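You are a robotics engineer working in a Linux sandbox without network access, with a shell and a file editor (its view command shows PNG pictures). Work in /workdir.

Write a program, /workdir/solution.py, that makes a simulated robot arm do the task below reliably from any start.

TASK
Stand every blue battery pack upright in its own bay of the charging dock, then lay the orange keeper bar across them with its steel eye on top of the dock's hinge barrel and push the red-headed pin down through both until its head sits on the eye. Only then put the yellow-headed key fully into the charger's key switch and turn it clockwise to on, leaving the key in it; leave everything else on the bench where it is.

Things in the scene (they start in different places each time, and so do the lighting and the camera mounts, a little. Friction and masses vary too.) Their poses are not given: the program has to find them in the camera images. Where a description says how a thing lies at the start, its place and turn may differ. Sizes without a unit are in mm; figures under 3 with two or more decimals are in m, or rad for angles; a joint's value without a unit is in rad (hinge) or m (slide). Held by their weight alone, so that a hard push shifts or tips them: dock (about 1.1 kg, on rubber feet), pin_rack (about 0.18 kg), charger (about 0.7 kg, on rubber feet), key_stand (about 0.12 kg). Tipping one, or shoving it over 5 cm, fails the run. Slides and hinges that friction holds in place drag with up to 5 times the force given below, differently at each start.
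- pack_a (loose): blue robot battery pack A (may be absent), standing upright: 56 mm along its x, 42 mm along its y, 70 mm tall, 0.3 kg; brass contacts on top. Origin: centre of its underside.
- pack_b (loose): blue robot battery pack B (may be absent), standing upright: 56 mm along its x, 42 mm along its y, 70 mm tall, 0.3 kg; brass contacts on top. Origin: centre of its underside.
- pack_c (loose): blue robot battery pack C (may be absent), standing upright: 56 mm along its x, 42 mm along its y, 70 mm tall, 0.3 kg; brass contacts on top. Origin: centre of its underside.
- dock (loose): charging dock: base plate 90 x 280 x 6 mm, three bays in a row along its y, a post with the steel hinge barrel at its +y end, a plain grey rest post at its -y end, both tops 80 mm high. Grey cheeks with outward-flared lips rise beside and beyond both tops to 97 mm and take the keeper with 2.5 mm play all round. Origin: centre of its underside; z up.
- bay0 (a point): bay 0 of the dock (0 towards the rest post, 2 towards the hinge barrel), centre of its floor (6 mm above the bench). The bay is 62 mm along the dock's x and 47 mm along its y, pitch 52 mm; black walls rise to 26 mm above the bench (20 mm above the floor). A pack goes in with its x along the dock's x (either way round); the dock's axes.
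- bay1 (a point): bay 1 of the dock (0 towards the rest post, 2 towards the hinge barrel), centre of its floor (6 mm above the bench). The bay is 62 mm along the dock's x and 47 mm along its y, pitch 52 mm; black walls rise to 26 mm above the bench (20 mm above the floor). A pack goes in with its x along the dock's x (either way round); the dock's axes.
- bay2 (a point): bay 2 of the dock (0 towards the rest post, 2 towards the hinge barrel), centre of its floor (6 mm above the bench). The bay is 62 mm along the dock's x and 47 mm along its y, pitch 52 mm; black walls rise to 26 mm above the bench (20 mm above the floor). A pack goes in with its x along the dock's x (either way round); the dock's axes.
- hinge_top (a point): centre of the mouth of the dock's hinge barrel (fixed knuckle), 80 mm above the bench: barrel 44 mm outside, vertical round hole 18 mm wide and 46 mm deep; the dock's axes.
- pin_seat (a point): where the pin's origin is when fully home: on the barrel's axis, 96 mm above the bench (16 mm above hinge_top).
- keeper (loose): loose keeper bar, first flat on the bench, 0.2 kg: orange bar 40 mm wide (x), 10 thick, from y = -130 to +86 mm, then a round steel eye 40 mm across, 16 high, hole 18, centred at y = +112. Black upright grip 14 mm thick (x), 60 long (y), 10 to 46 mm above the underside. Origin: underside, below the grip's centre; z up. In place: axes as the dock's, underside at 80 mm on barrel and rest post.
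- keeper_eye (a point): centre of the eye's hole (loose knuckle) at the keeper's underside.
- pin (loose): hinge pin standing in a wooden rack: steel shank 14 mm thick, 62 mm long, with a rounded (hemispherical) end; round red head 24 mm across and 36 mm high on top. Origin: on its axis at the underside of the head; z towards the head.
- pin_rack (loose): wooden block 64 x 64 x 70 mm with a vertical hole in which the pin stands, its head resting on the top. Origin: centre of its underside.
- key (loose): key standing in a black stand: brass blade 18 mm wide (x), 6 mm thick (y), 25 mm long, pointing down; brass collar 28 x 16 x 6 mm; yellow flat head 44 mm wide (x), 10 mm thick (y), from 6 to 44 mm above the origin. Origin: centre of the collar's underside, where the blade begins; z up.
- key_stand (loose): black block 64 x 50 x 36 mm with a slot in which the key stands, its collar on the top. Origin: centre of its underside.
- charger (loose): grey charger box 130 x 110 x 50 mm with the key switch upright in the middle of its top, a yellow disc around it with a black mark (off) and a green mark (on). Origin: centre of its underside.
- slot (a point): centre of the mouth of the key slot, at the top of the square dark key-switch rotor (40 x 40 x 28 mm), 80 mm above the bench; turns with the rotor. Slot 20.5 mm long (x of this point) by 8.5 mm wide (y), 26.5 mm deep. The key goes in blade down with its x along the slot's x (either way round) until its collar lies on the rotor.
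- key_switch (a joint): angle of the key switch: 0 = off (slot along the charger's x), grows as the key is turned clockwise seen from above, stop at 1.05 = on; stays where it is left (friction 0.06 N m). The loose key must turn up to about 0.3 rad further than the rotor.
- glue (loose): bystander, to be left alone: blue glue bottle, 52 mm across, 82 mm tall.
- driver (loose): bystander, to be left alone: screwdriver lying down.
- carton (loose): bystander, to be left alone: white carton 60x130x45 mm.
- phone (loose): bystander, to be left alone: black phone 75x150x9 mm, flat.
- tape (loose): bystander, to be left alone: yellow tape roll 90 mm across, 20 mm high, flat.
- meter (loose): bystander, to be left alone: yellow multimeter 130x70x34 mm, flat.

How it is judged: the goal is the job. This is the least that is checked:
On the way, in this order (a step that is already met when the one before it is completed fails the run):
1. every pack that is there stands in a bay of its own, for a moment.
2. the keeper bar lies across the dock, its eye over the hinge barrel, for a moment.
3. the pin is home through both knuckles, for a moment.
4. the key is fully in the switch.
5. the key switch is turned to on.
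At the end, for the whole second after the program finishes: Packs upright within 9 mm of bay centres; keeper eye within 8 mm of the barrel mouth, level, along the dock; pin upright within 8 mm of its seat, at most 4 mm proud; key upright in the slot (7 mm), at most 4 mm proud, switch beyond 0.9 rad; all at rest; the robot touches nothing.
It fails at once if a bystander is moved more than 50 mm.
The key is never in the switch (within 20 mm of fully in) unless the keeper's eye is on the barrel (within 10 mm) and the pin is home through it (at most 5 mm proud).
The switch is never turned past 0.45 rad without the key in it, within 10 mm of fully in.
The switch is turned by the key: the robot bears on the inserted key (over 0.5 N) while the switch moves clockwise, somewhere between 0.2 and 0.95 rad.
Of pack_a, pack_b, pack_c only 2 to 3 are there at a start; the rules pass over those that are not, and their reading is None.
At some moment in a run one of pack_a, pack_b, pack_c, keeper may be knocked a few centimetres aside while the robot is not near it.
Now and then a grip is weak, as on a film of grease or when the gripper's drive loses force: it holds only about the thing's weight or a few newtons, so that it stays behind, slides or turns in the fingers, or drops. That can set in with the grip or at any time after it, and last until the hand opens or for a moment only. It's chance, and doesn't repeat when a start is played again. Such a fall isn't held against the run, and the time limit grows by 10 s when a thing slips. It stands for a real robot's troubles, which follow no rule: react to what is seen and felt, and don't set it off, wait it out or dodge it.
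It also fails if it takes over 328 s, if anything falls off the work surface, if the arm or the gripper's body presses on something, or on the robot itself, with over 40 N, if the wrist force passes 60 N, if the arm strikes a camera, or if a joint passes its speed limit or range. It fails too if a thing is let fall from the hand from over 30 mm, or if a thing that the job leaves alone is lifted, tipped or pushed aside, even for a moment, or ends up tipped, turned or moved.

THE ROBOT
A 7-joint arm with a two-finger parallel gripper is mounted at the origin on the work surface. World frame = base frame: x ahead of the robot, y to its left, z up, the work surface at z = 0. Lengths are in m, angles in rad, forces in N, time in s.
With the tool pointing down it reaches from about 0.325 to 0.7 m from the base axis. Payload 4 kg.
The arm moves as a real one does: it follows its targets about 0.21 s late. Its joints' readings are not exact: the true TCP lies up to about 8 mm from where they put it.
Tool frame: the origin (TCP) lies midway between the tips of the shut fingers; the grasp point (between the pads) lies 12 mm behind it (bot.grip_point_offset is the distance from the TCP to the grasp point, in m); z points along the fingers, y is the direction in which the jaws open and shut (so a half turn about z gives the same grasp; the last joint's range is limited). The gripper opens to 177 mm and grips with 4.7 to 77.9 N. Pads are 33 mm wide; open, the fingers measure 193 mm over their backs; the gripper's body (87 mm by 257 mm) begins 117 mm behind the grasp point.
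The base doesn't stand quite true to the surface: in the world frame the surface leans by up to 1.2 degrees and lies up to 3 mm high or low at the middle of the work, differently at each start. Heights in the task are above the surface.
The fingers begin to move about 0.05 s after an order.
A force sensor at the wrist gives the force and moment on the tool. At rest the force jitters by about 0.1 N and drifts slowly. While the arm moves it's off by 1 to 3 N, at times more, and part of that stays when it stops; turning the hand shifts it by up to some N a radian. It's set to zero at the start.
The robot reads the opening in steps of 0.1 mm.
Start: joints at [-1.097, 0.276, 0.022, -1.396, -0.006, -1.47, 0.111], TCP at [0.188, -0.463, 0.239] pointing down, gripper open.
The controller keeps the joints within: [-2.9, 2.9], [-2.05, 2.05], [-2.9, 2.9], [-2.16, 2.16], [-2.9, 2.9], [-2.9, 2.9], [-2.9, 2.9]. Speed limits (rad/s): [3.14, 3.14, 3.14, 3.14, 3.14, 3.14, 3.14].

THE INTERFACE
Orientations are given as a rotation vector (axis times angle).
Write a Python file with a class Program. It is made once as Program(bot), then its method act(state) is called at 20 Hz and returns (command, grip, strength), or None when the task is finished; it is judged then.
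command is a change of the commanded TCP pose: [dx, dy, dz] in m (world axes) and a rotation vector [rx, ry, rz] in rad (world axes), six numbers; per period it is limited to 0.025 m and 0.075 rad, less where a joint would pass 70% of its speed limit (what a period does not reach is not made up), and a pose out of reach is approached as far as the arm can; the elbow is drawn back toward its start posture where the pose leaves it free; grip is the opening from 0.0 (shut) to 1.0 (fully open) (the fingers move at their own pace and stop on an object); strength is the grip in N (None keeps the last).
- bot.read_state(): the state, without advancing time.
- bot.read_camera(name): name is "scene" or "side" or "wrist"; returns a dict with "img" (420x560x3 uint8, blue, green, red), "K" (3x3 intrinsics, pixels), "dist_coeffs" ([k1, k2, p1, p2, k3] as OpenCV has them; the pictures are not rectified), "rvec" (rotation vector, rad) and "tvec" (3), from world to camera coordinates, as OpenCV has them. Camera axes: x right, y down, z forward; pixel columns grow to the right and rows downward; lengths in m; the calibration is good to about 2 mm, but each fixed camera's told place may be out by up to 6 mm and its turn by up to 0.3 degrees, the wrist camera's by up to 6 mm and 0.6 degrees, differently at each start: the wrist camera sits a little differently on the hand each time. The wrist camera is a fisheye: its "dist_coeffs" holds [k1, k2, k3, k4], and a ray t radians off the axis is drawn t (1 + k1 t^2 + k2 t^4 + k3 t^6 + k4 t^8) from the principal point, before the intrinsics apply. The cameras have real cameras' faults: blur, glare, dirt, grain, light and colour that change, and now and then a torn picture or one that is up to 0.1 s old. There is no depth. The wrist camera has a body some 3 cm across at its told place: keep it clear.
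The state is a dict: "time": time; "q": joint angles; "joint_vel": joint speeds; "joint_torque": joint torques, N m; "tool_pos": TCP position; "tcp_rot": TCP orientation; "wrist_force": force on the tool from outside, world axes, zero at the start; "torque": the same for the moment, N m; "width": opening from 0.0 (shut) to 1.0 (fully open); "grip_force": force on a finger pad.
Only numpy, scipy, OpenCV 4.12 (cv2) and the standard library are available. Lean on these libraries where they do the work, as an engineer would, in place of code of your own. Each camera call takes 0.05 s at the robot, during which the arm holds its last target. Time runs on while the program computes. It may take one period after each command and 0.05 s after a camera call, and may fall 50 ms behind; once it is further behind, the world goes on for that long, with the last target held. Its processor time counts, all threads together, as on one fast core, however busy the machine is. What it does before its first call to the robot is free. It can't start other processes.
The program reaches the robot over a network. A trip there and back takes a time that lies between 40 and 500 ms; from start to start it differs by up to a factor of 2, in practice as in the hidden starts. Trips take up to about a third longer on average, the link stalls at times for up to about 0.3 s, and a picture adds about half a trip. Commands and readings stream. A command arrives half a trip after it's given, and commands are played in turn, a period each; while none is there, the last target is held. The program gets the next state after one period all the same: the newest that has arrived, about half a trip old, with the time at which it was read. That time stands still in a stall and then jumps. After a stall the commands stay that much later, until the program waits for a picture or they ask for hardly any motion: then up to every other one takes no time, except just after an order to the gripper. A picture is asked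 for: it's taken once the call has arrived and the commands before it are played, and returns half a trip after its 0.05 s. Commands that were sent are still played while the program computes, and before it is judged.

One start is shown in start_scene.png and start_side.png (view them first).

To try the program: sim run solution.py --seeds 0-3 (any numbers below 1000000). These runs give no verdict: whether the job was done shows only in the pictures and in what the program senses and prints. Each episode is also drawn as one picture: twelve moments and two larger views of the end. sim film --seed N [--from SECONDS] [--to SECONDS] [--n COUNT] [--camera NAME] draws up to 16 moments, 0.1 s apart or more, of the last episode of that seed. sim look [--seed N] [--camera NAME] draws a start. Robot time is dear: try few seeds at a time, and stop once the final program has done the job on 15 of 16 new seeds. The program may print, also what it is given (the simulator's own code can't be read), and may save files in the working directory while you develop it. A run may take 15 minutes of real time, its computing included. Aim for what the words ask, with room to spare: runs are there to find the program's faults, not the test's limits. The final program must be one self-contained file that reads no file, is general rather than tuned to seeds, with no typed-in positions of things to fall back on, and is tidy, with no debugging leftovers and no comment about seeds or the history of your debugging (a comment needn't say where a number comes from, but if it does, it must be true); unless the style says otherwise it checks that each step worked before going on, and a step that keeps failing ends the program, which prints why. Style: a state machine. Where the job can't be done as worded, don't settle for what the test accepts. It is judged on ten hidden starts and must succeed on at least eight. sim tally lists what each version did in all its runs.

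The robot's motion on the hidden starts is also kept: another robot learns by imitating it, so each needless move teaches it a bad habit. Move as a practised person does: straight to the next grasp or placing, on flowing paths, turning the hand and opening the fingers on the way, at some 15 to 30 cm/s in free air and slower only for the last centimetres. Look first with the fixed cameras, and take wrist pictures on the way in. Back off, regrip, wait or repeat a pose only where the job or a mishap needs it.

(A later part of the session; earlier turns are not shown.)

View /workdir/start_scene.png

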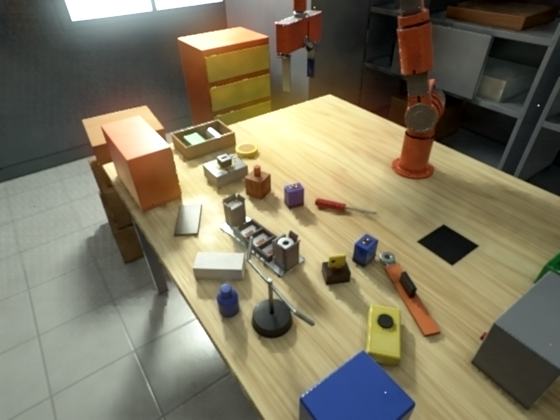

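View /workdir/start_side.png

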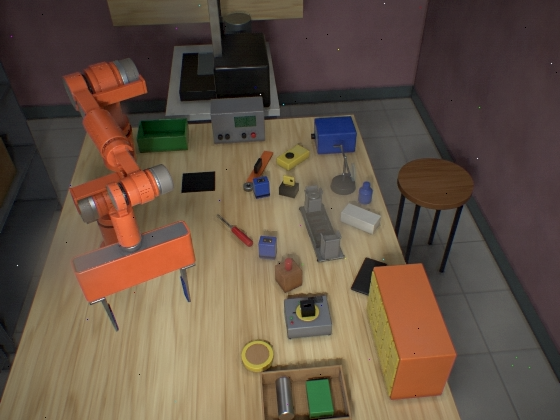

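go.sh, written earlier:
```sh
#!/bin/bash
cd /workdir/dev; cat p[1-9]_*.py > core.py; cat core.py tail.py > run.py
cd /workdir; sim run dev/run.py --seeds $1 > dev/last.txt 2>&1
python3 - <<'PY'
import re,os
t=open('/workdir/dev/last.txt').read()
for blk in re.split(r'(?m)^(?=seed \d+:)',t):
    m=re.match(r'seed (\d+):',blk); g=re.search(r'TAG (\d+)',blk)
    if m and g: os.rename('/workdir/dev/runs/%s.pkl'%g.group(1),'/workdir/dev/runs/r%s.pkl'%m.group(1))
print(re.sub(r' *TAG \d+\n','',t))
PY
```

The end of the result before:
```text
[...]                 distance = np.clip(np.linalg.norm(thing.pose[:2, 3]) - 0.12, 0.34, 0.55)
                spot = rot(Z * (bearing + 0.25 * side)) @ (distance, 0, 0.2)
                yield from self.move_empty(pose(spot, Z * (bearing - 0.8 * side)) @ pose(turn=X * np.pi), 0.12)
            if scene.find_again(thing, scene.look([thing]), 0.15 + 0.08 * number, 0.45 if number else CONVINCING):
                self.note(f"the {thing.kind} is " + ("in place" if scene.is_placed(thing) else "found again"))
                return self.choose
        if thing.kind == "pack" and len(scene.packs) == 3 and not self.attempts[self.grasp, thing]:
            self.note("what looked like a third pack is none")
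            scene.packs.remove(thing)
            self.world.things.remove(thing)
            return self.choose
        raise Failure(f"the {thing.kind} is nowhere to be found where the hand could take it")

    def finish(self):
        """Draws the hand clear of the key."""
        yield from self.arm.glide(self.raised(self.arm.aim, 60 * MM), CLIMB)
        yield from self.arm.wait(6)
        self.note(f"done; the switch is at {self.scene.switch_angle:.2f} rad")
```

```bash
cd /workdir/dev; export OPENBLAS_NUM_THREADS=1; python3 - <<'E'
from ed import sub
sub('p7_job.py','''        """Finds the rotor's angle, and the key's in it."""
        world, rotor, key = self.world, self.parts["rotor"], self.parts["key"]
''','''        """Finds the rotor's angle."""
        world, rotor = self.world, self.parts["rotor"]
''','KEY_PLAY = 0.19             #','KEY_PLAY = 0.2              #',
'''    def let_go_at(self, seat):
        self.arm.held = None
        self.world.reset(self.thing, *seat, turned(spread((3, 3, 0.5), (0.5, 0.5, 4)), seat.pose))

''','',
'''    # ---- states
''','''    def let_go_at(self, seat):
        """Notes that the thing is out of the hand, and roughly where."""
        self.arm.held = None
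        self.world.reset(self.thing, *seat, turned(spread((3, 3, 0.5), (0.5, 0.5, 4)), seat.pose))

    # ---- states
''','    # ---- planning\n','    # ---- helpers\n',
'''    def survey(self):
        self.scene''','''    def survey(self):
        """Finds everything before the arm moves."""
        self.scene''')
E
cat p[1-9]_*.py > ../solution.py; python3 -m pyflakes ../solution.py; for s in 40 41 42 43 44 45 46 47 34 35; do python3 rep.py $s | grep -A1 '>> align pin' | grep -o 'keeper:[0-9.]*'; done | tr '\n' ' '; cd /workdir; sim run solution.py --seeds 100-105
```

```text
keeper:1.00 keeper:0.92 keeper:0.92 keeper:0.94 keeper:0.96 keeper:1.00 keeper:0.99 keeper:0.96 keeper:0.92 seed 100: ran (71.94 s, 1.0 s of it while the program computed)
  peaks (forces smoothed over 0.04 s; joint_speed as a share of its limit): {'wrist_N': 19.5, 'joint_speed': 0.49}
  printed:
     11.2 s: the pack is in place
     19.7 s: the pack is in place
     28.4 s: the pack is in place
     39.4 s: the keeper is in place
     44.6 s: the grip on the pin gave way; setting it down
     56.7 s: the pin is in place
     69.5 s: the key is in place
     70.4 s: done; the switch is at 1.05 rad
seed 101: ran (54.56 s, 1.09 s of it while the program computed)
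  peaks (forces smoothed over 0.04 s; joint_speed as a share of its limit): {'wrist_N': 15.53, 'joint_speed': 0.31}
  printed:
     10.1 s: the pack is in place
     18.9 s: the pack is in place
     28.7 s: the keeper is in place
     39.6 s: the pin is in place
     52.1 s: the key is in place
     53.1 s: done; the switch is at 1.05 rad
seed 102: ran (56.24 s, 2.24 s of it while the program computed)
  peaks (forces smoothed over 0.04 s; joint_speed as a share of its limit): {'wrist_N': 20.65, 'joint_speed': 0.47}
  printed:
     11.3 s: the pack is in place
     15.5 s: the grip on the pack gave way; setting it down
     24.2 s: the pack is in place
     32.8 s: the keeper is in place
     42.6 s: the pin is in place
     53.9 s: the key is in place
     54.8 s: done; the switch is at 1.05 rad
seed 103: ran (52.53 s, 1.23 s of it while the program computed)
  peaks (forces smoothed over 0.04 s; joint_speed as a share of its limit): {'wrist_N': 19.7, 'joint_speed': 0.35}
  printed:
     10.8 s: the pack is in place
     19.3 s: the pack is in place
     27.9 s: the keeper is in place
     37.9 s: the pin is in place
     50.1 s: the key is in place
     51.1 s: done; the switch is at 1.05 rad
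seed 104: ran (57.55 s, 1.23 s of it while the program computed)
  peaks (forces smoothed over 0.04 s; joint_speed as a share of its limit): {'wrist_N': 18.44, 'joint_speed': 0.32}
  printed:
     11.0 s: the pack is in place
     20.2 s: the pack is in place
     30.2 s: the keeper is in place
     42.3 s: the pin is in place
     55.0 s: the key is in place
     56.0 s: done; the switch is at 1.05 rad
seed 105: ran (60.38 s, 0.96 s of it while the program computed)
  peaks (forces smoothed over 0.04 s; joint_speed as a share of its limit): {'wrist_N': 14.02, 'joint_speed': 0.49}
  printed:
      9.9 s: the pack is in place
     18.2 s: the pack is in place
     26.6 s: the pack is in place
     36.6 s: the keeper is in place
     46.1 s: the pin is in place
     58.0 s: the key is in place
     59.0 s: done; the switch is at 1.04 rad
seed 100 drawn, picture: /workdir/pics/film_61_100.png
seed 101 drawn, picture: /workdir/pics/film_61_101.png
seed 102 drawn, picture: /workdir/pics/film_61_102.png
seed 103 drawn, picture: /workdir/pics/film_61_103.png
seed 104 drawn, picture: /workdir/pics/film_61_104.png
seed 105 drawn, picture: /workdir/pics/film_61_105.png
6 run
```

```bash
cd /workdir; sim run solution.py --seeds 106-110
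```

```bash
cd /workdir; sim film --seed 100 --from 70 --n 1 --camera scene; ls -t pics | head -3; python3 -c "
import cv2,glob,os
f=max(glob.glob('pics/*'),key=os.path.getmtime); print(f,cv2.imread(f).shape)"
```

```text
seed 106: ran (60.88 s, 0.7 s of it while the program computed)
  peaks (forces smoothed over 0.04 s; joint_speed as a share of its limit): {'wrist_N': 24.41, 'joint_speed': 0.5}
  printed:
     11.8 s: the pack is in place
     22.7 s: the pack is in place
     33.9 s: the keeper is in place
     45.3 s: the pin is in place
     58.4 s: the key is in place
     59.3 s: done; the switch is at 1.04 rad
seed 107: ran (55.9 s, 0.97 s of it while the program computed)
  peaks (forces smoothed over 0.04 s; joint_speed as a share of its limit): {'wrist_N': 18.84, 'joint_speed': 0.34}
  printed:
     10.7 s: the pack is in place
     18.9 s: the pack is in place
     29.4 s: the keeper is in place
     40.7 s: the pin is in place
     53.5 s: the key is in place
     54.4 s: done; the switch is at 1.05 rad
seed 108: ran (57.17 s, 0.97 s of it while the program computed)
  peaks (forces smoothed over 0.04 s; joint_speed as a share of its limit): {'wrist_N': 14.97, 'joint_speed': 0.49}
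  printed:
     10.2 s: the pack is in place
     18.6 s: the pack is in place
     28.9 s: the keeper is in place
     33.2 s: the grip on the pin gave way; setting it down
     43.1 s: the pin is in place
     54.8 s: the key is in place
     55.7 s: done; the switch is at 1.05 rad
seed 109: ran (73.7 s, 1.23 s of it while the program computed)
  peaks (forces smoothed over 0.04 s; joint_speed as a share of its limit): {'wrist_N': 30.15, 'joint_speed': 0.31}
  printed:
     10.9 s: the pack is in place
     19.7 s: the pack is in place
     24.7 s: the pack slipped out of the fingers
     26.5 s: the pack is found again
     34.9 s: the pack is in place
     46.5 s: the keeper is in place
     58.0 s: the pin is in place
     71.2 s: the key is in place
     72.2 s: done; the switch is at 1.04 rad
seed 110: ran (85.98 s, 4.72 s of it while the program computed)
  peaks (forces smoothed over 0.04 s; joint_speed as a share of its limit): {'wrist_N': 27.38, 'joint_speed': 0.69}
  printed:
     10.4 s: the pack is found again
     19.9 s: the grip on the pack is not sound
     23.8 s: the pack is in place
     32.8 s: the pack caught 20 mm above its seat
     34.4 s: the pack has shifted in the fingers
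     39.3 s: the pack is in place
     48.6 s: the pack is in place
     59.3 s: the keeper is in place
     71.0 s: the pin is in place
     83.6 s: the key is in place
     84.5 s: done; the switch is at 1.05 rad
seed 106 drawn, picture: /workdir/pics/film_66_106.png
seed 107 drawn, picture: /workdir/pics/film_66_107.png
seed 108 drawn, picture: /workdir/pics/film_66_108.png
seed 109 drawn, picture: /workdir/pics/film_66_109.png
seed 110 drawn, picture: /workdir/pics/film_66_110.png
5 run
```

```text
picture: /workdir/pics/part_0_100.png
part_0_100.png
film_66_110.png
film_66_109.png
pics/part_0_100.png (450, 1200, 3)
```

```bash
cd /workdir; sim film --seed 110 --from 7 --to 39.5 --n 16 --camera wrist; cp $(ls -t pics/part* | head -1) dev/v1.png; sim film --seed 110 --from 7 --to 39.5 --n 16 --camera scene;  cp $(ls -t pics/part* | head -1) dev/v.png
```

View /workdir/dev/v1.png

View /workdir/dev/v.png

```text
picture: /workdir/pics/part_1_110.png
picture: /workdir/pics/part_2_110.png
```

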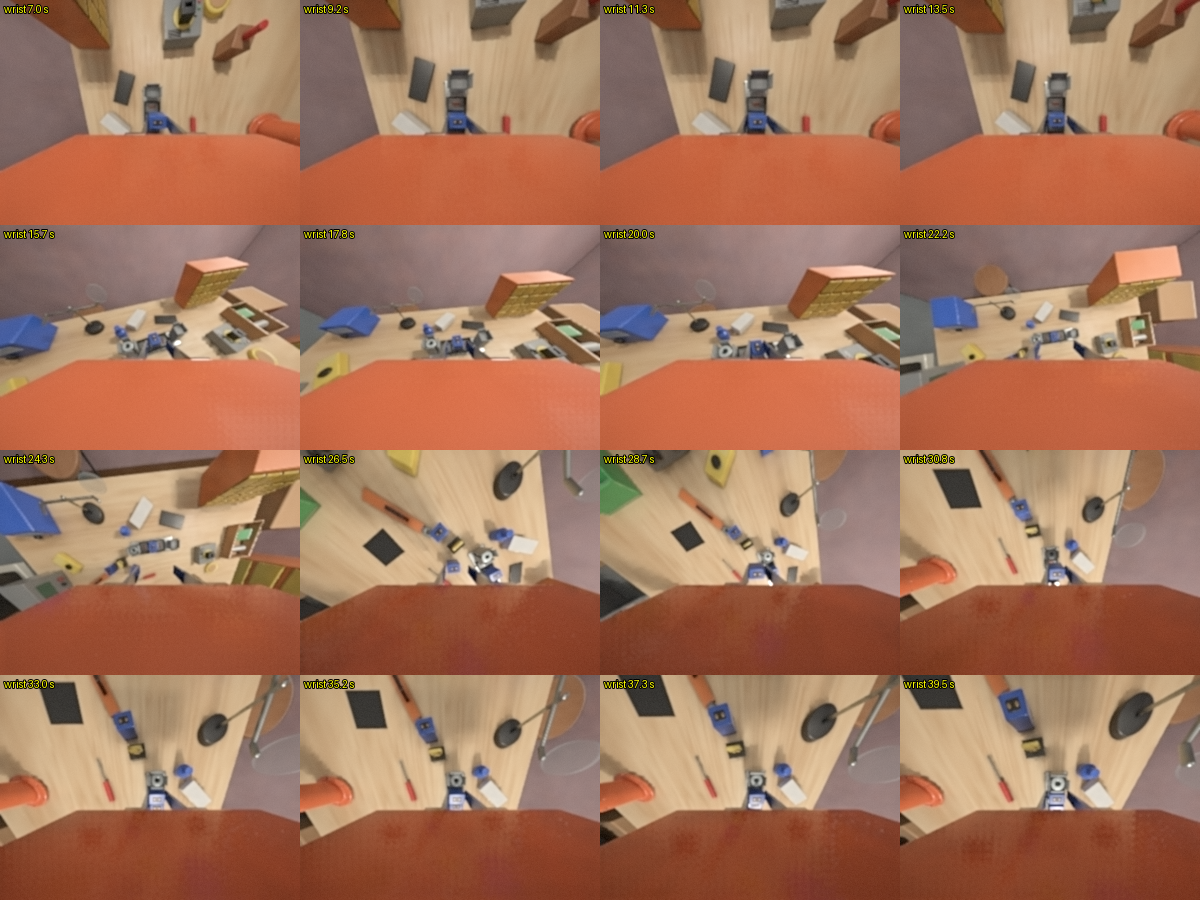

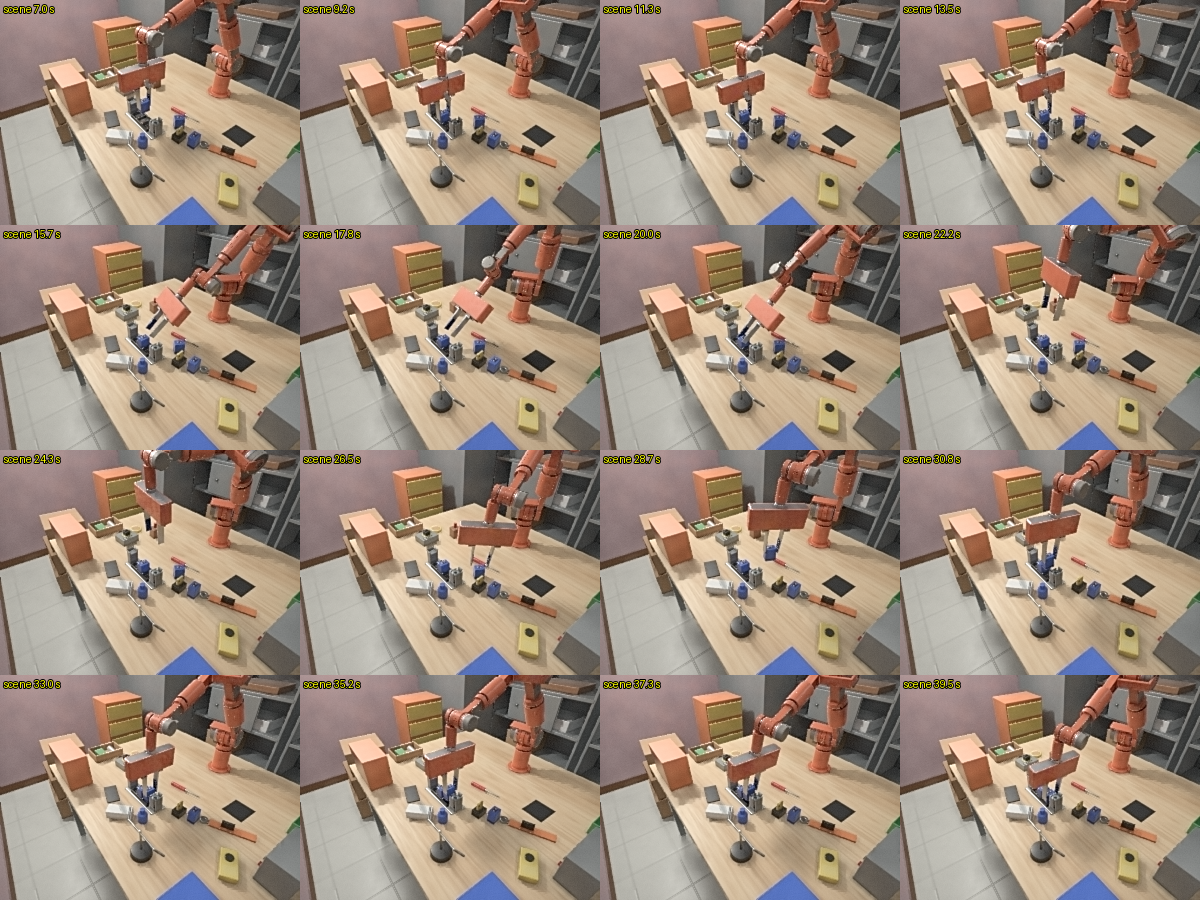

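```bash
cd /workdir/dev; export OPENBLAS_NUM_THREADS=1; ./go.sh 110; python3 rep.py 110 | cut -c1-150 | head -70
```

```text
seed 110: ran (64.58 s, 0.83 s of it while the program computed)
  peaks (forces smoothed over 0.04 s; joint_speed as a share of its limit): {'wrist_N': 16.55, 'joint_speed': 0.52}
  printed:
      9.6 s: the pack is in place
     17.9 s: the pack is in place
     27.2 s: the pack is in place
     37.7 s: the keeper is in place
     49.6 s: the pin is in place
     62.2 s: the key is in place
     63.1 s: done; the switch is at 1.05 rad
seed 110 drawn, picture: /workdir/pics/film_67_110.png
1 run

   0.8 >> survey  w=177.0
   1.5 >> approach pack w=177.0
   3.6 look#3 hand:0.99 charger:0.97 rotor:0.97 dock:0.97 rack:0.98 pin:0.98 pack:0.98
   3.6 >> grasp pack w=80.0
   5.1 >> carry pack w=55.8
   6.9 >> align pack w=55.8
   7.4 look#4 hand:0.99 dock:0.86
   7.4 hold False 0.8731048069389787 [-0.07 -0.19 -0.19] [-0.66 -0.12  0.11] shift [-2.09 -0.41  2.29]
   7.4 >> insert pack w=55.8
   9.0 >> release pack w=55.8
   9.6 look#5 hand:0.98 dock:0.90
   9.6 NOTE the pack is in place
   9.6 >> approach pack w=72.0
  11.8 look#6 hand:1.00 dock:0.89 stand:0.89 key:0.74 pack:1.00 pack:0.97
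  11.8 >> grasp pack w=80.0
  13.3 >> carry pack w=55.8
  15.3 >> align pack w=55.8
  15.8 look#7 hand:1.00 dock:0.84 glue:1.00 pack:0.75
  15.8 hold False 0.8717045497116864 [ 0.03 -0.3  -0.59] [0.32 0.04 0.05] shift [-0.35 -0.24  1.01]
  15.8 >> insert pack w=55.8
  17.4 >> release pack w=55.8
  17.9 look#8 hand:0.96 dock:0.85 pack:0.97
  17.9 NOTE the pack is in place
  17.9 >> approach pack w=72.0
  20.5 look#9 hand:1.00 keeper:1.00 stand:1.00 key:0.97 pack:0.99 pack:0.87 glue:0.83
  20.5 >> grasp pack w=80.0
  22.0 >> carry pack w=55.8
  24.5 >> align pack w=55.8
  25.0 look#10 hand:1.00 dock:0.92 pack:0.92
  25.0 hold False 1.0 [-0.08 -0.16 -1.09] [-0.86 -0.16  0.09] shift [1.26 0.06 3.19]
  25.0 >> insert pack w=55.8
  26.6 >> release pack w=55.8
  27.2 look#11 hand:0.98 dock:0.78 pack:0.93
  27.2 NOTE the pack is in place
  27.2 >> approach keeper w=72.0
  30.5 look#12 hand:1.00 keeper:1.00 stand:0.87 key:0.88
  30.5 >> grasp keeper w=38.0
  32.0 >> carry keeper w=13.9
  35.0 >> align keeper w=13.9
  35.5 look#13 hand:1.00 dock:0.96 stand:1.00 key:0.96 pack:0.86 glue:0.91
  35.5 hold False 0.9590411352666571 [-0.32 -0.51 -0.05] [-0.38 -0.09 -0.1 ] shift [ 1.38 -1.   -0.52]
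  35.5 >> insert keeper w=13.9
  37.2 >> release keeper w=13.9
  37.7 look#14 hand:0.97 dock:0.90 stand:1.00 key:0.91 pack:0.89 glue:0.95
  37.7 NOTE the keeper is in place
  37.7 >> approach pin w=29.9
  40.9 look#15 hand:0.99 charger:0.97 rotor:0.98 rack:0.87 pin:1.00
  40.9 >> grasp pin w=48.0
  42.3 >> carry pin w=23.4
  45.6 >> align pin w=23.4
  46.1 look#16 hand:0.99 dock:0.90 keeper:0.96 stand:1.00 key:0.93 glue:0.87
  46.1 hold False 0.8303975533570287 [-0.22 -0.13 -0.38] [-0.04 -0.04 -0.01] shift [-0.29  0.54 -0.21]
  46.1 >> insert pin w=23.4
  49.0 >> release pin w=23.5
  49.6 look#17 hand:0.94 dock:0.87 keeper:0.92 stand:1.00 key:0.93 pack:0.56 glue:0.80
  49.6 NOTE the pin is in place
  49.6 >> approach key w=39.9
  52.2 look#18 hand:1.00 dock:0.86 keeper:0.93 pin:0.92 stand:1.00 key:0.93 pack:0.80 pack:1.00 glue:0.86 pack:0.94
  52.2 >> grasp key w=34.0
  53.7 >> carry key w=9.9
  57.0 >> align key w=9.9
  57.5 look#19 hand:1.00 charger:0.87 rotor:0.97 pack:0.78 pack:0.65
  57.5 hold False 0.6667611998552705 [-0.88  0.03  0.21] [-0.05 -0.11  0.02] shift [ 0.96  1.18 -0.8 ]
  57.5 >> insert key w=9.9
  59.4 >> turn key w=9.9
  61.6 >> release key w=9.8
  62.2 look#20 hand:0.95 charger:0.99
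  62.2 NOTE the key is in place
  62.2 >> finish key w=25.9
  63.1 NOTE done; the switch is at 1.05 rad
```

```bash
cd /workdir/dev; export OPENBLAS_NUM_THREADS=1; cat > t6.py <<'E'
# at every release, run find_again with the wrist picture alone, and report
exec(open('replay.py').read().split("if __name__")[0])
import io,contextlib,copy
out=[]
def release(self):
    arm, scene, thing = self.arm, self.scene, self.thing
    g=_Base.release(self)
    try:
        while True: yield next(g)
    except StopIteration as e: r=e.value
    q=thing.quality; keep=(thing.parent,thing.local,self.world.P.copy(),self.world.joint_errors.copy(),[f.local for f in self.world.frames]); pic=self.lastpic
    scene.finder_for=lambda t,p,rad: Finder(self.world,[p],t.pose[:3,3],rad,[t],[o for o in scene.packs if o is not t])
    n=len(self.lines); ok=scene.find_again(thing,pic,*ARGS); del scene.finder_for
    sc=[float(l.split()[2]) for l in self.lines[n:] if 'polish' in l]
    out.append('%s q%.2f %s %.2f%s'%(thing.kind,q or 0,'ok' if ok and scene.is_placed(thing) else 'WRONG' if ok else 'NONE',max(sc[:4]),'/%.2f'%max(sc[4:]) if len(sc)>4 else ''))
    thing.parent=keep[0]; self.world.P=keep[2]; self.world.joint_errors=keep[3]
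    for f,l in zip(self.world.frames,keep[4]): f.local=l
    return r
Program.release=release
lk=Scene.look
def look(s,*a,**k):
    p=lk(s,*a,**k); _G['p'].lastpic=p; return p
Scene.look=look
ARGS=eval(os.environ.get('ARGS','(.15,.55)'))
for s in sys.argv[1:]:
    with contextlib.redirect_stdout(io.StringIO()): b,p=play(s)
    print(s,' | '.join(out)); out.clear()
E
for s in "40 41 110" "42 43 15" "44 45 5" "46 47 4"; do python3 t6.py $s & done; wait
```

```text
44 pack q0.97 ok 0.85 | pack q0.92 ok 0.88 | keeper q0.96 ok 0.87 | pin q0.96 WRONG 0.94 | key q0.86 ok 0.81
45 pack q0.87 ok 0.80 | pack q0.93 ok 0.79 | pack q0.95 ok 0.85 | keeper q0.96 WRONG 0.82 | pin q0.79 WRONG 0.76 | key q0.89 ok 0.80
5 pack q0.86 ok 0.84 | pack q0.95 ok 0.74 | keeper q0.97 WRONG 0.90 | pin q0.98 ok 0.90 | key q0.64 ok 0.85
42 pack q0.97 WRONG 0.86 | pack q0.98 ok 0.90 | pack q0.96 ok 0.92 | keeper q0.99 ok 0.83 | pin q0.98 ok 0.84 | key q0.92 ok 0.73
43 pack q1.00 ok 0.91 | pack q1.00 ok 0.92 | keeper q0.99 ok 0.79 | pin q0.88 WRONG 0.79 | key q0.81 ok 0.76
15 pack q0.98 ok 0.88 | pack q0.88 ok 0.89 | keeper q0.92 ok 0.85 | pin q0.93 ok 0.84 | key q0.84 ok 0.73
46 pack q0.98 ok 0.89 | pack q0.97 ok 0.86 | keeper q0.98 ok 0.80 | pin q0.78 WRONG 0.85 | key q0.54 ok 0.81
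47 pack q0.91 ok 0.87 | pack q0.95 ok 0.89 | keeper q0.99 ok 0.80 | pin q0.84 WRONG 0.87 | key q0.96 ok 0.75
4 pack q0.98 ok 0.88 | pack q0.98 ok 0.91 | keeper q1.00 ok 0.86 | pin q1.00 ok 0.94 | key q0.91 ok 0.85
40 pack q0.95 ok 0.86 | pack q0.98 ok 0.90 | keeper q0.95 WRONG 0.85 | pin q0.87 WRONG 0.87 | key q0.85 ok 0.79
41 pack q0.97 ok 0.86 | pack q0.98 ok 0.89 | pack q0.98 ok 0.86 | keeper q1.00 ok 0.90 | pin q0.86 WRONG 0.85 | key q1.00 ok 0.86
110 pack q0.95 ok 0.87 | pack q0.98 ok 0.92 | pack q1.00 ok 0.88 | keeper q0.95 ok 0.87 | pin q0.74 WRONG 0.88 | key q0.92 ok 0.77
```

```bash
cd /workdir/dev; export OPENBLAS_NUM_THREADS=1; python3 - <<'E'
from ed import sub
sub('p1_geom.py','''    def visible_edges(''','''    def depth(self, points):
        """How far the deepest of the points lies inside the solids; negative if all are outside."""
        outside = points @ self.planes[:, :3].T + self.planes[:, 3]
        return -np.maximum.reduceat(outside, self.first_plane, axis=1).min()

    def visible_edges(''')
sub('p5_find.py','''        T = inverse(world.bench.pose) @ T
        off_colour = max(0, 0.45 - np.mean(tints)) if tints else 0.1
        sunk = max(0, -apply(T, thing.shape.corners)[:, 2].min() - 3 * MM)
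''','''        off_colour = max(0, 0.45 - np.mean(tints)) if tints else 0.1
        overlaps = [other.shape.depth(apply(inverse(other.pose) @ T, thing.shape.points[:150]))
                    for other in world.things if other is not thing and other.kind not in HOLDERS.get(thing.kind, ())]
        T = inverse(world.bench.pose) @ T
        sunk = max(max(*overlaps, -apply(T, thing.shape.corners)[:, 2].min()) - 3 * MM, 0)
''','''        """Fits a pose in all six degrees of freedom to all pictures: (score by edges and colour, pose)."""''',
'''        """Fits a pose in all six degrees of freedom to all pictures: (score, pose).

        The score goes by the edges, less what is amiss with the colour or lies inside the bench or other things.
        """''',
'''REACH = (0.27''','''HOLDERS = {"pin": ("rack", "keeper", "dock"), "key": ("stand", "rotor")}     # their holes are not modelled

REACH = (0.27''')
s=open('p7_job.py').read()
a=s.index('    def put_on('); b=s.index('        if thing.kind in LOOKS and lean(T) < 7')
s=s[:a]+'''    def put_on(self, thing, seat):
        self.world.reset(thing, *seat, seated_doubt(thing))

    def find_again(self, thing, picture, radius, least):
        """Looks for a lost thing with all cameras: on a seat, caught above one, or fallen in any way."""
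        world, bench = self.world, inverse(self.world.bench.pose)
        finder = self.finder_for(thing, picture, radius)
        seats = self.seats(thing)[::12 if thing.kind == "pin" else 2]
        seats += [self.homes[thing]] * (thing.kind in HOLDERS)
        found = []
        for frame, local in seats:
            on_seat = bench @ frame.pose @ local
            # A pose that is free to move can always match a few more edges than one that is on its seat.
            found.append((finder.polish(thing, on_seat, seated_doubt(thing))[0] + 0.1, on_seat))
            found.append(finder.polish(thing, pose(Z * 12 * MM) @ on_seat, spread((2, 2, 5), 3)))
        found.append(finder.polish(thing, bench @ thing.pose, spread((3, 3, 1), 2)))
        if max(found, key=first)[0] < CONVINCING + 0.15:
            found += [finder.polish(thing, T, spread(5, 10))
                      for T in finder.fallen_poses(thing, self.colours_at_first)[:8]]
        score, T = max(found, key=first)
        if score < least:
            return False
        for seat in seats:
            off = inverse(bench @ seat.frame.pose @ seat.pose) @ T
            askew = 0 if thing.kind == "pin" else wrap(heading(off), LOOKS.get(thing.kind, LOOKS["stand"]).period)
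            near = np.linalg.norm(off[:2, 3]) < 5 * MM and off[2, 3] < (8 if thing.kind == "pack" else 3.5) * MM
            if near and lean(off) < 8 * DEG and abs(askew) < 20 * DEG:
                self.put_on(thing, seat)
                world.measure(picture, thing)
                return True
'''+s[b:]
s=s.replace('''            askew = 0 if thing.kind == "pin" else wrap(heading(off), LOOKS.get(thing.kind, LOOKS["stand"]).period)
''','''            askew = wrap(heading(off), SYMMETRY[thing.kind])
''').replace('''        seats = self.seats(thing)[::12 if thing.kind == "pin" else 2]
''','''        seats = self.seats(thing)[::round(2 * np.pi / SYMMETRY[thing.kind])]
''').replace('''Grip = namedtuple''','''SYMMETRY = {"pack": np.pi, "keeper": 2 * np.pi, "pin": 30 * DEG, "key": np.pi}  # turns that make no difference
Grip = namedtuple''').replace('''def grips(''','''def seated_doubt(thing):
    return spread((1.2, 1.2, 0.3), (0.4, 0.4, 5 if thing.kind == "key" else 1.5))


def grips(''')
open('p7_job.py','w').write(s)
sub('t6.py','max(sc[:4])','max(sc)',"'/%.2f'%max(sc[4:]) if len(sc)>4 else ''","' n%d'%len(sc)")
E
cat > t7.py <<'E'
# find_again on the logged drops
exec(open('replay.py').read().split("if __name__")[0])
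import io,contextlib
for s in sys.argv[1:]:
    d=pickle.load(open('runs/r%s.pkl'%s,'rb')); P=d['pics']; L=d['log']
    for i in range(3,len(P)-2):
        if P[i]['name']!='wrist' or P[i+1]['name']!='side' or P[i]['where'] not in('search',): continue
        with contextlib.redirect_stdout(io.StringIO()): b,p=play(s,2)
        w,sc=p.world,p.scene; a=P[i]['after']; kind=L[b.at[i]]['kind']
        if len(a['things'])!=len(w.things):
            for k,T,q in a['things'][len(w.things):]: w.add(k,w.bench,np.eye(4),spread(1,1))
        w.bench.local=a['bench']
        for j,n in ((i+1,'side'),(i+2,'scene')): w.cameras[n].local=P[j]['after']['cam']
        w.cameras['wrist'].local=inverse(a['hand'])@a['cam']
        for t,(k,T,q) in zip(w.things,a['things']): t.local=inverse(t.parent.pose)@T
        cands=[t for t in w.things if t.kind==kind]; th=min(cands,key=lambda t:(abs(t.pose[2,3]-sc.parts['dock'].pose[2,3]-.006)<.002, np.linalg.norm((t.pose-a['hand'])[:2,3])))
        for t in sc.packs:
            l=inverse(sc.parts['dock'].pose)@t.pose
            if t is not th and abs(l[0,3])<.005 and abs(l[1,3])<.06: t.parent,t.local=sc.parts['dock'],l
        old=th.pose; th.parent=w.bench; th.local=pose(np.r_[(inverse(w.bench.pose)@old)[:2,3]+.02,0])
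        b.k,b.last=i,10**6; pic=sc.photograph('wrist'); p.arm.play=a['hand']@inverse(w.arm_error(pic.state['q'])@pic.reading); w.hand.local=a['hand']
        n=len(p.lines); ok=sc.find_again(th,pic,.2,.45); scs=[float(l.split()[2]) for l in p.lines[n:] if 'polish' in l]
        print(s,i,kind,'ok' if ok else 'NONE',th.parent.kind,th.pose[:3,3]*1e3,'lean %.0f'%(lean(th.pose)/DEG),'| logged',old[:3,3]*1e3,'%.0f'%(lean(old)/DEG),np.array(scs))
E
for s in "40 41 110" "42 43 15" "44 45 5" "46 47 4"; do python3 t6.py $s & done; wait; for s in "30 31" 34 35 37; do python3 t7.py $s > /tmp/o_${s// /}.txt & done; wait; cat /tmp/o_*.txt
```

```text
42 pack q0.97 ok 0.87 n7 | pack q0.98 ok 0.92 n5 | pack q0.96 ok 0.92 n3 | keeper q0.99 ok 0.83 n3 | pin q0.98 ok 0.87 n5 | key q0.92 WRONG 0.81 n5
43 pack q1.00 ok 0.92 n7 | pack q1.00 ok 0.92 n5 | keeper q0.99 ok 0.79 n3 | pin q0.88 ok 0.79 n5 | key q0.81 ok 0.79 n5
15 pack q0.98 ok 0.88 n7 | pack q0.88 ok 0.89 n5 | keeper q0.92 ok 0.85 n3 | pin q0.93 ok 0.84 n5 | key q0.84 ok 0.77 n5
46 pack q0.98 ok 0.93 n7 | pack q0.97 ok 0.87 n5 | keeper q0.98 ok 0.81 n3 | pin q0.78 ok 0.85 n5 | key q0.54 ok 0.87 n5
47 pack q0.91 ok 0.88 n7 | pack q0.95 ok 0.89 n5 | keeper q0.99 ok 0.81 n3 | pin q0.84 ok 0.86 n5 | key q0.96 ok 0.80 n5
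4 pack q0.98 ok 0.92 n7 | pack q0.98 ok 0.91 n5 | keeper q1.00 ok 0.86 n3 | pin q1.00 ok 0.92 n5 | key q0.91 ok 0.88 n5
40 pack q0.95 ok 0.89 n7 | pack q0.98 ok 0.90 n5 | keeper q0.95 ok 0.85 n3 | pin q0.87 ok 0.82 n5 | key q0.85 ok 0.77 n5
41 pack q0.97 ok 0.89 n7 | pack q0.98 ok 0.89 n5 | pack q0.98 ok 0.89 n3 | keeper q1.00 ok 0.90 n3 | pin q0.86 ok 0.84 n5 | key q1.00 ok 0.88 n5
110 pack q0.95 ok 0.85 n7 | pack q0.98 ok 0.92 n5 | pack q1.00 ok 0.88 n3 | keeper q0.95 ok 0.86 n3 | pin q0.74 ok 0.88 n5 | key q0.92 ok 0.82 n5
44 pack q0.97 ok 0.90 n7 | pack q0.92 ok 0.90 n5 | keeper q0.96 ok 0.88 n3 | pin q0.96 ok 0.96 n5 | key q0.86 ok 0.86 n5
45 pack q0.87 ok 0.81 n7 | pack q0.93 ok 0.82 n5 | pack q0.95 ok 0.85 n3 | keeper q0.96 ok 0.83 n3 | pin q0.79 ok 0.78 n5 | key q0.89 ok 0.89 n5
5 pack q0.86 ok 0.83 n7 | pack q0.95 ok 0.85 n5 | keeper q0.97 ok 0.90 n3 | pin q0.98 ok 0.91 n5 | key q0.64 ok 0.88 n5
30 6 pack ok bench [548.14 125.6  -11.88] lean 1 | logged [547.2  123.73 -11.78] 1 [0.11 0.07 0.15 0.09 0.07 0.08 0.65 0.65 0.64 0.57 0.48 0.35 0.49 0.51 0.51]
30 23 keeper ok bench [537.41 240.67 -12.03] lean 1 | logged [539.83 235.98 -12.19] 1 [-0.09  0.08 -0.28  0.57  0.57  0.35  0.5   0.51  0.45  0.04 -0.61]
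31 18 keeper NONE bench [643.66  40.88   2.86] lean 1 | logged [623.66  20.88   2.36] 1 [ 0.1  -0.17  0.11 -1.11 -1.36  0.39 -0.45 -0.58  0.01  0.38  0.03]
31 21 keeper NONE bench [643.66  40.88   3.04] lean 1 | logged [623.66  20.88   2.54] 1 [ 0.15 -0.11 -0.1   0.4   0.39  0.39  0.39  0.33 -0.02  0.39  0.33]
31 24 keeper ok bench [565.36  36.43   5.24] lean 11 | logged [565.29  36.45   5.3 ] 11 [ 0.14  0.14  0.23 -0.5   0.39 -1.67  0.62  0.66  0.51 -0.22 -0.72]
31 32 pin NONE bench [767.42 103.65   6.09] lean 1 | logged [747.38  83.64   7.89] 66 [ 0.08  0.02  0.04  0.02 -0.65 -0.48 -0.93 -0.46 -0.32  0.06 -0.46 -1.16 -0.81]
34 4 pack ok bench [440.48 -88.63  -4.35] lean 0 | logged [551.82  11.35  -2.19] 0 [ 0.14  0.1   0.08  0.13  0.11  0.14  0.12  0.54  0.53  0.54  0.1  -0.09  0.37 -0.11  0.37]
34 7 pack ok bench [447.28 -10.34  -0.71] lean 0 | logged [446.97 -10.2   -2.19] 0 [0.12 0.09 0.07 0.07 0.1  0.21 0.23 0.67 0.66 0.5  0.68 0.49 0.09 0.5  0.06]
34 17 keeper ok bench [437.2  269.55   0.33] lean 0 | logged [437.24 269.3   -0.01] 0 [ 0.09 -0.04  0.22  0.61  0.61  0.61  0.61  0.47  0.61 -0.55  0.27]
34 24 pin ok bench [ 474.48 -191.77    7.13] lean 85 | logged [ 487.9  -131.53   -2.01] 0 [ 0.05  0.07 -0.05  0.03 -1.21  0.53  0.42 -0.92 -0.93 -0.14  0.07 -0.04 -0.25]
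34 27 pin ok bench [ 475.03 -192.19    7.62] lean 85 | logged [ 475.05 -192.15    7.49] 85 [ 0.05  0.08 -0.08  0.   -0.64  0.55  0.48  0.23 -0.98  0.42 -0.92 -0.44 -0.54]
34 30 pin ok bench [ 475.32 -192.35    7.43] lean 86 | logged [ 475.44 -192.35    7.56] 86 [ 0.02  0.07 -0.06  0.02 -0.78  0.57  0.58  0.41 -0.85 -0.98 -0.47  0.34 -0.96]
34 33 pin ok bench [ 474.88 -193.48    8.02] lean 87 | logged [ 474.87 -193.43    8.01] 87 [ 0.01  0.11 -0.07 -0.02 -0.91  0.56  0.55 -0.48 -0.48  0.43  0.42  0.41 -0.23]
35 5 pack ok bench [ 572.03 -130.03   -3.89] lean 0 | logged [ 572.71 -128.78   -3.37] 1 [0.1  0.17 0.14 0.14 0.13 0.11 0.17 0.74 0.74 0.75 0.74 0.4  0.35 0.53 0.5 ]
35 18 keeper ok bench [510.08 442.02   3.64] lean 1 | logged [510.28 441.11   4.56] 1 [-0.06  0.19 -0.26  0.6   0.66  0.64  0.48  0.17  0.63  0.35  0.65]
35 25 pin ok rack [ 392.09 -296.26   65.5 ] lean 1 | logged [ 391.83 -296.09   67.07] 1 [ 0.04  0.05  0.7   0.7  -1.25]
35 32 key ok bench [611.14 124.91   8.91] lean 97 | logged [611.15 124.95   8.9 ] 97 [ 0.18  0.28  0.09  0.05 -0.26  0.47  0.69  0.49 -0.04 -0.48  0.43 -0.48  0.4 ]
37 4 pack ok bench [458.38 -70.69  -2.4 ] lean 1 | logged [458.6  -70.69  -2.26] 1 [0.15 0.19 0.07 0.1  0.1  0.09 0.34 0.7  0.68 0.69 0.7  0.5  0.45 0.49 0.43]
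37 14 keeper ok bench [434.63 386.96  -8.53] lean 1 | logged [434.87 386.89  -8.84] 1 [-0.04  0.13 -0.19  0.68  0.68  0.68  0.53  0.51 -0.39  0.68  0.41]
37 21 pin ok bench [ 461.57 -281.75  130.11] lean 89 | logged [ 518.38 -120.66   -0.2 ] 1 [ 0.12  0.11  0.04 -0.08 -1.35  0.36  0.47  0.45  0.53  0.48  0.46  0.49  0.49]
37 24 pin NONE bench [ 482.62 -160.56    0.78] lean 1 | logged [ 462.63 -180.42    9.67] 82 [ 0.05  0.03 -0.07 -0.   -1.01 -0.28  0.43 -0.97 -0.62 -0.99 -0.46 -0.17 -0.61]
37 32 key ok bench [552.08 250.79   5.03] lean 97 | logged [552.03 251.17   4.24] 101 [ 0.28  0.22  0.1   0.08 -0.72 -0.02  0.67  0.35  0.32  0.67  0.68 -0.07  0.34]
37 35 key ok bench [551.86 251.72   2.4 ] lean 93 | logged [552.23 251.95   2.56] 97 [ 0.47  0.52  0.04  0.03 -0.25  0.66  0.34  0.22  0.67  0.09  0.39 -0.38  0.03]
37 38 key ok bench [552.13 251.56   2.8 ] lean 95 | logged [552.21 251.31   2.81] 98 [ 0.35  0.34  0.04  0.03 -0.29  0.65  0.29  0.64  0.05 -0.2   0.49 -0.29  0.31]
37 41 key ok bench [552.25 251.46   3.56] lean 101 | logged [527.34 216.72 -17.36] 60 [ 0.45  0.28  0.03  0.05 -0.26  0.36 -0.68 -0.01  0.68  0.68  0.17  0.48 -0.13]
```

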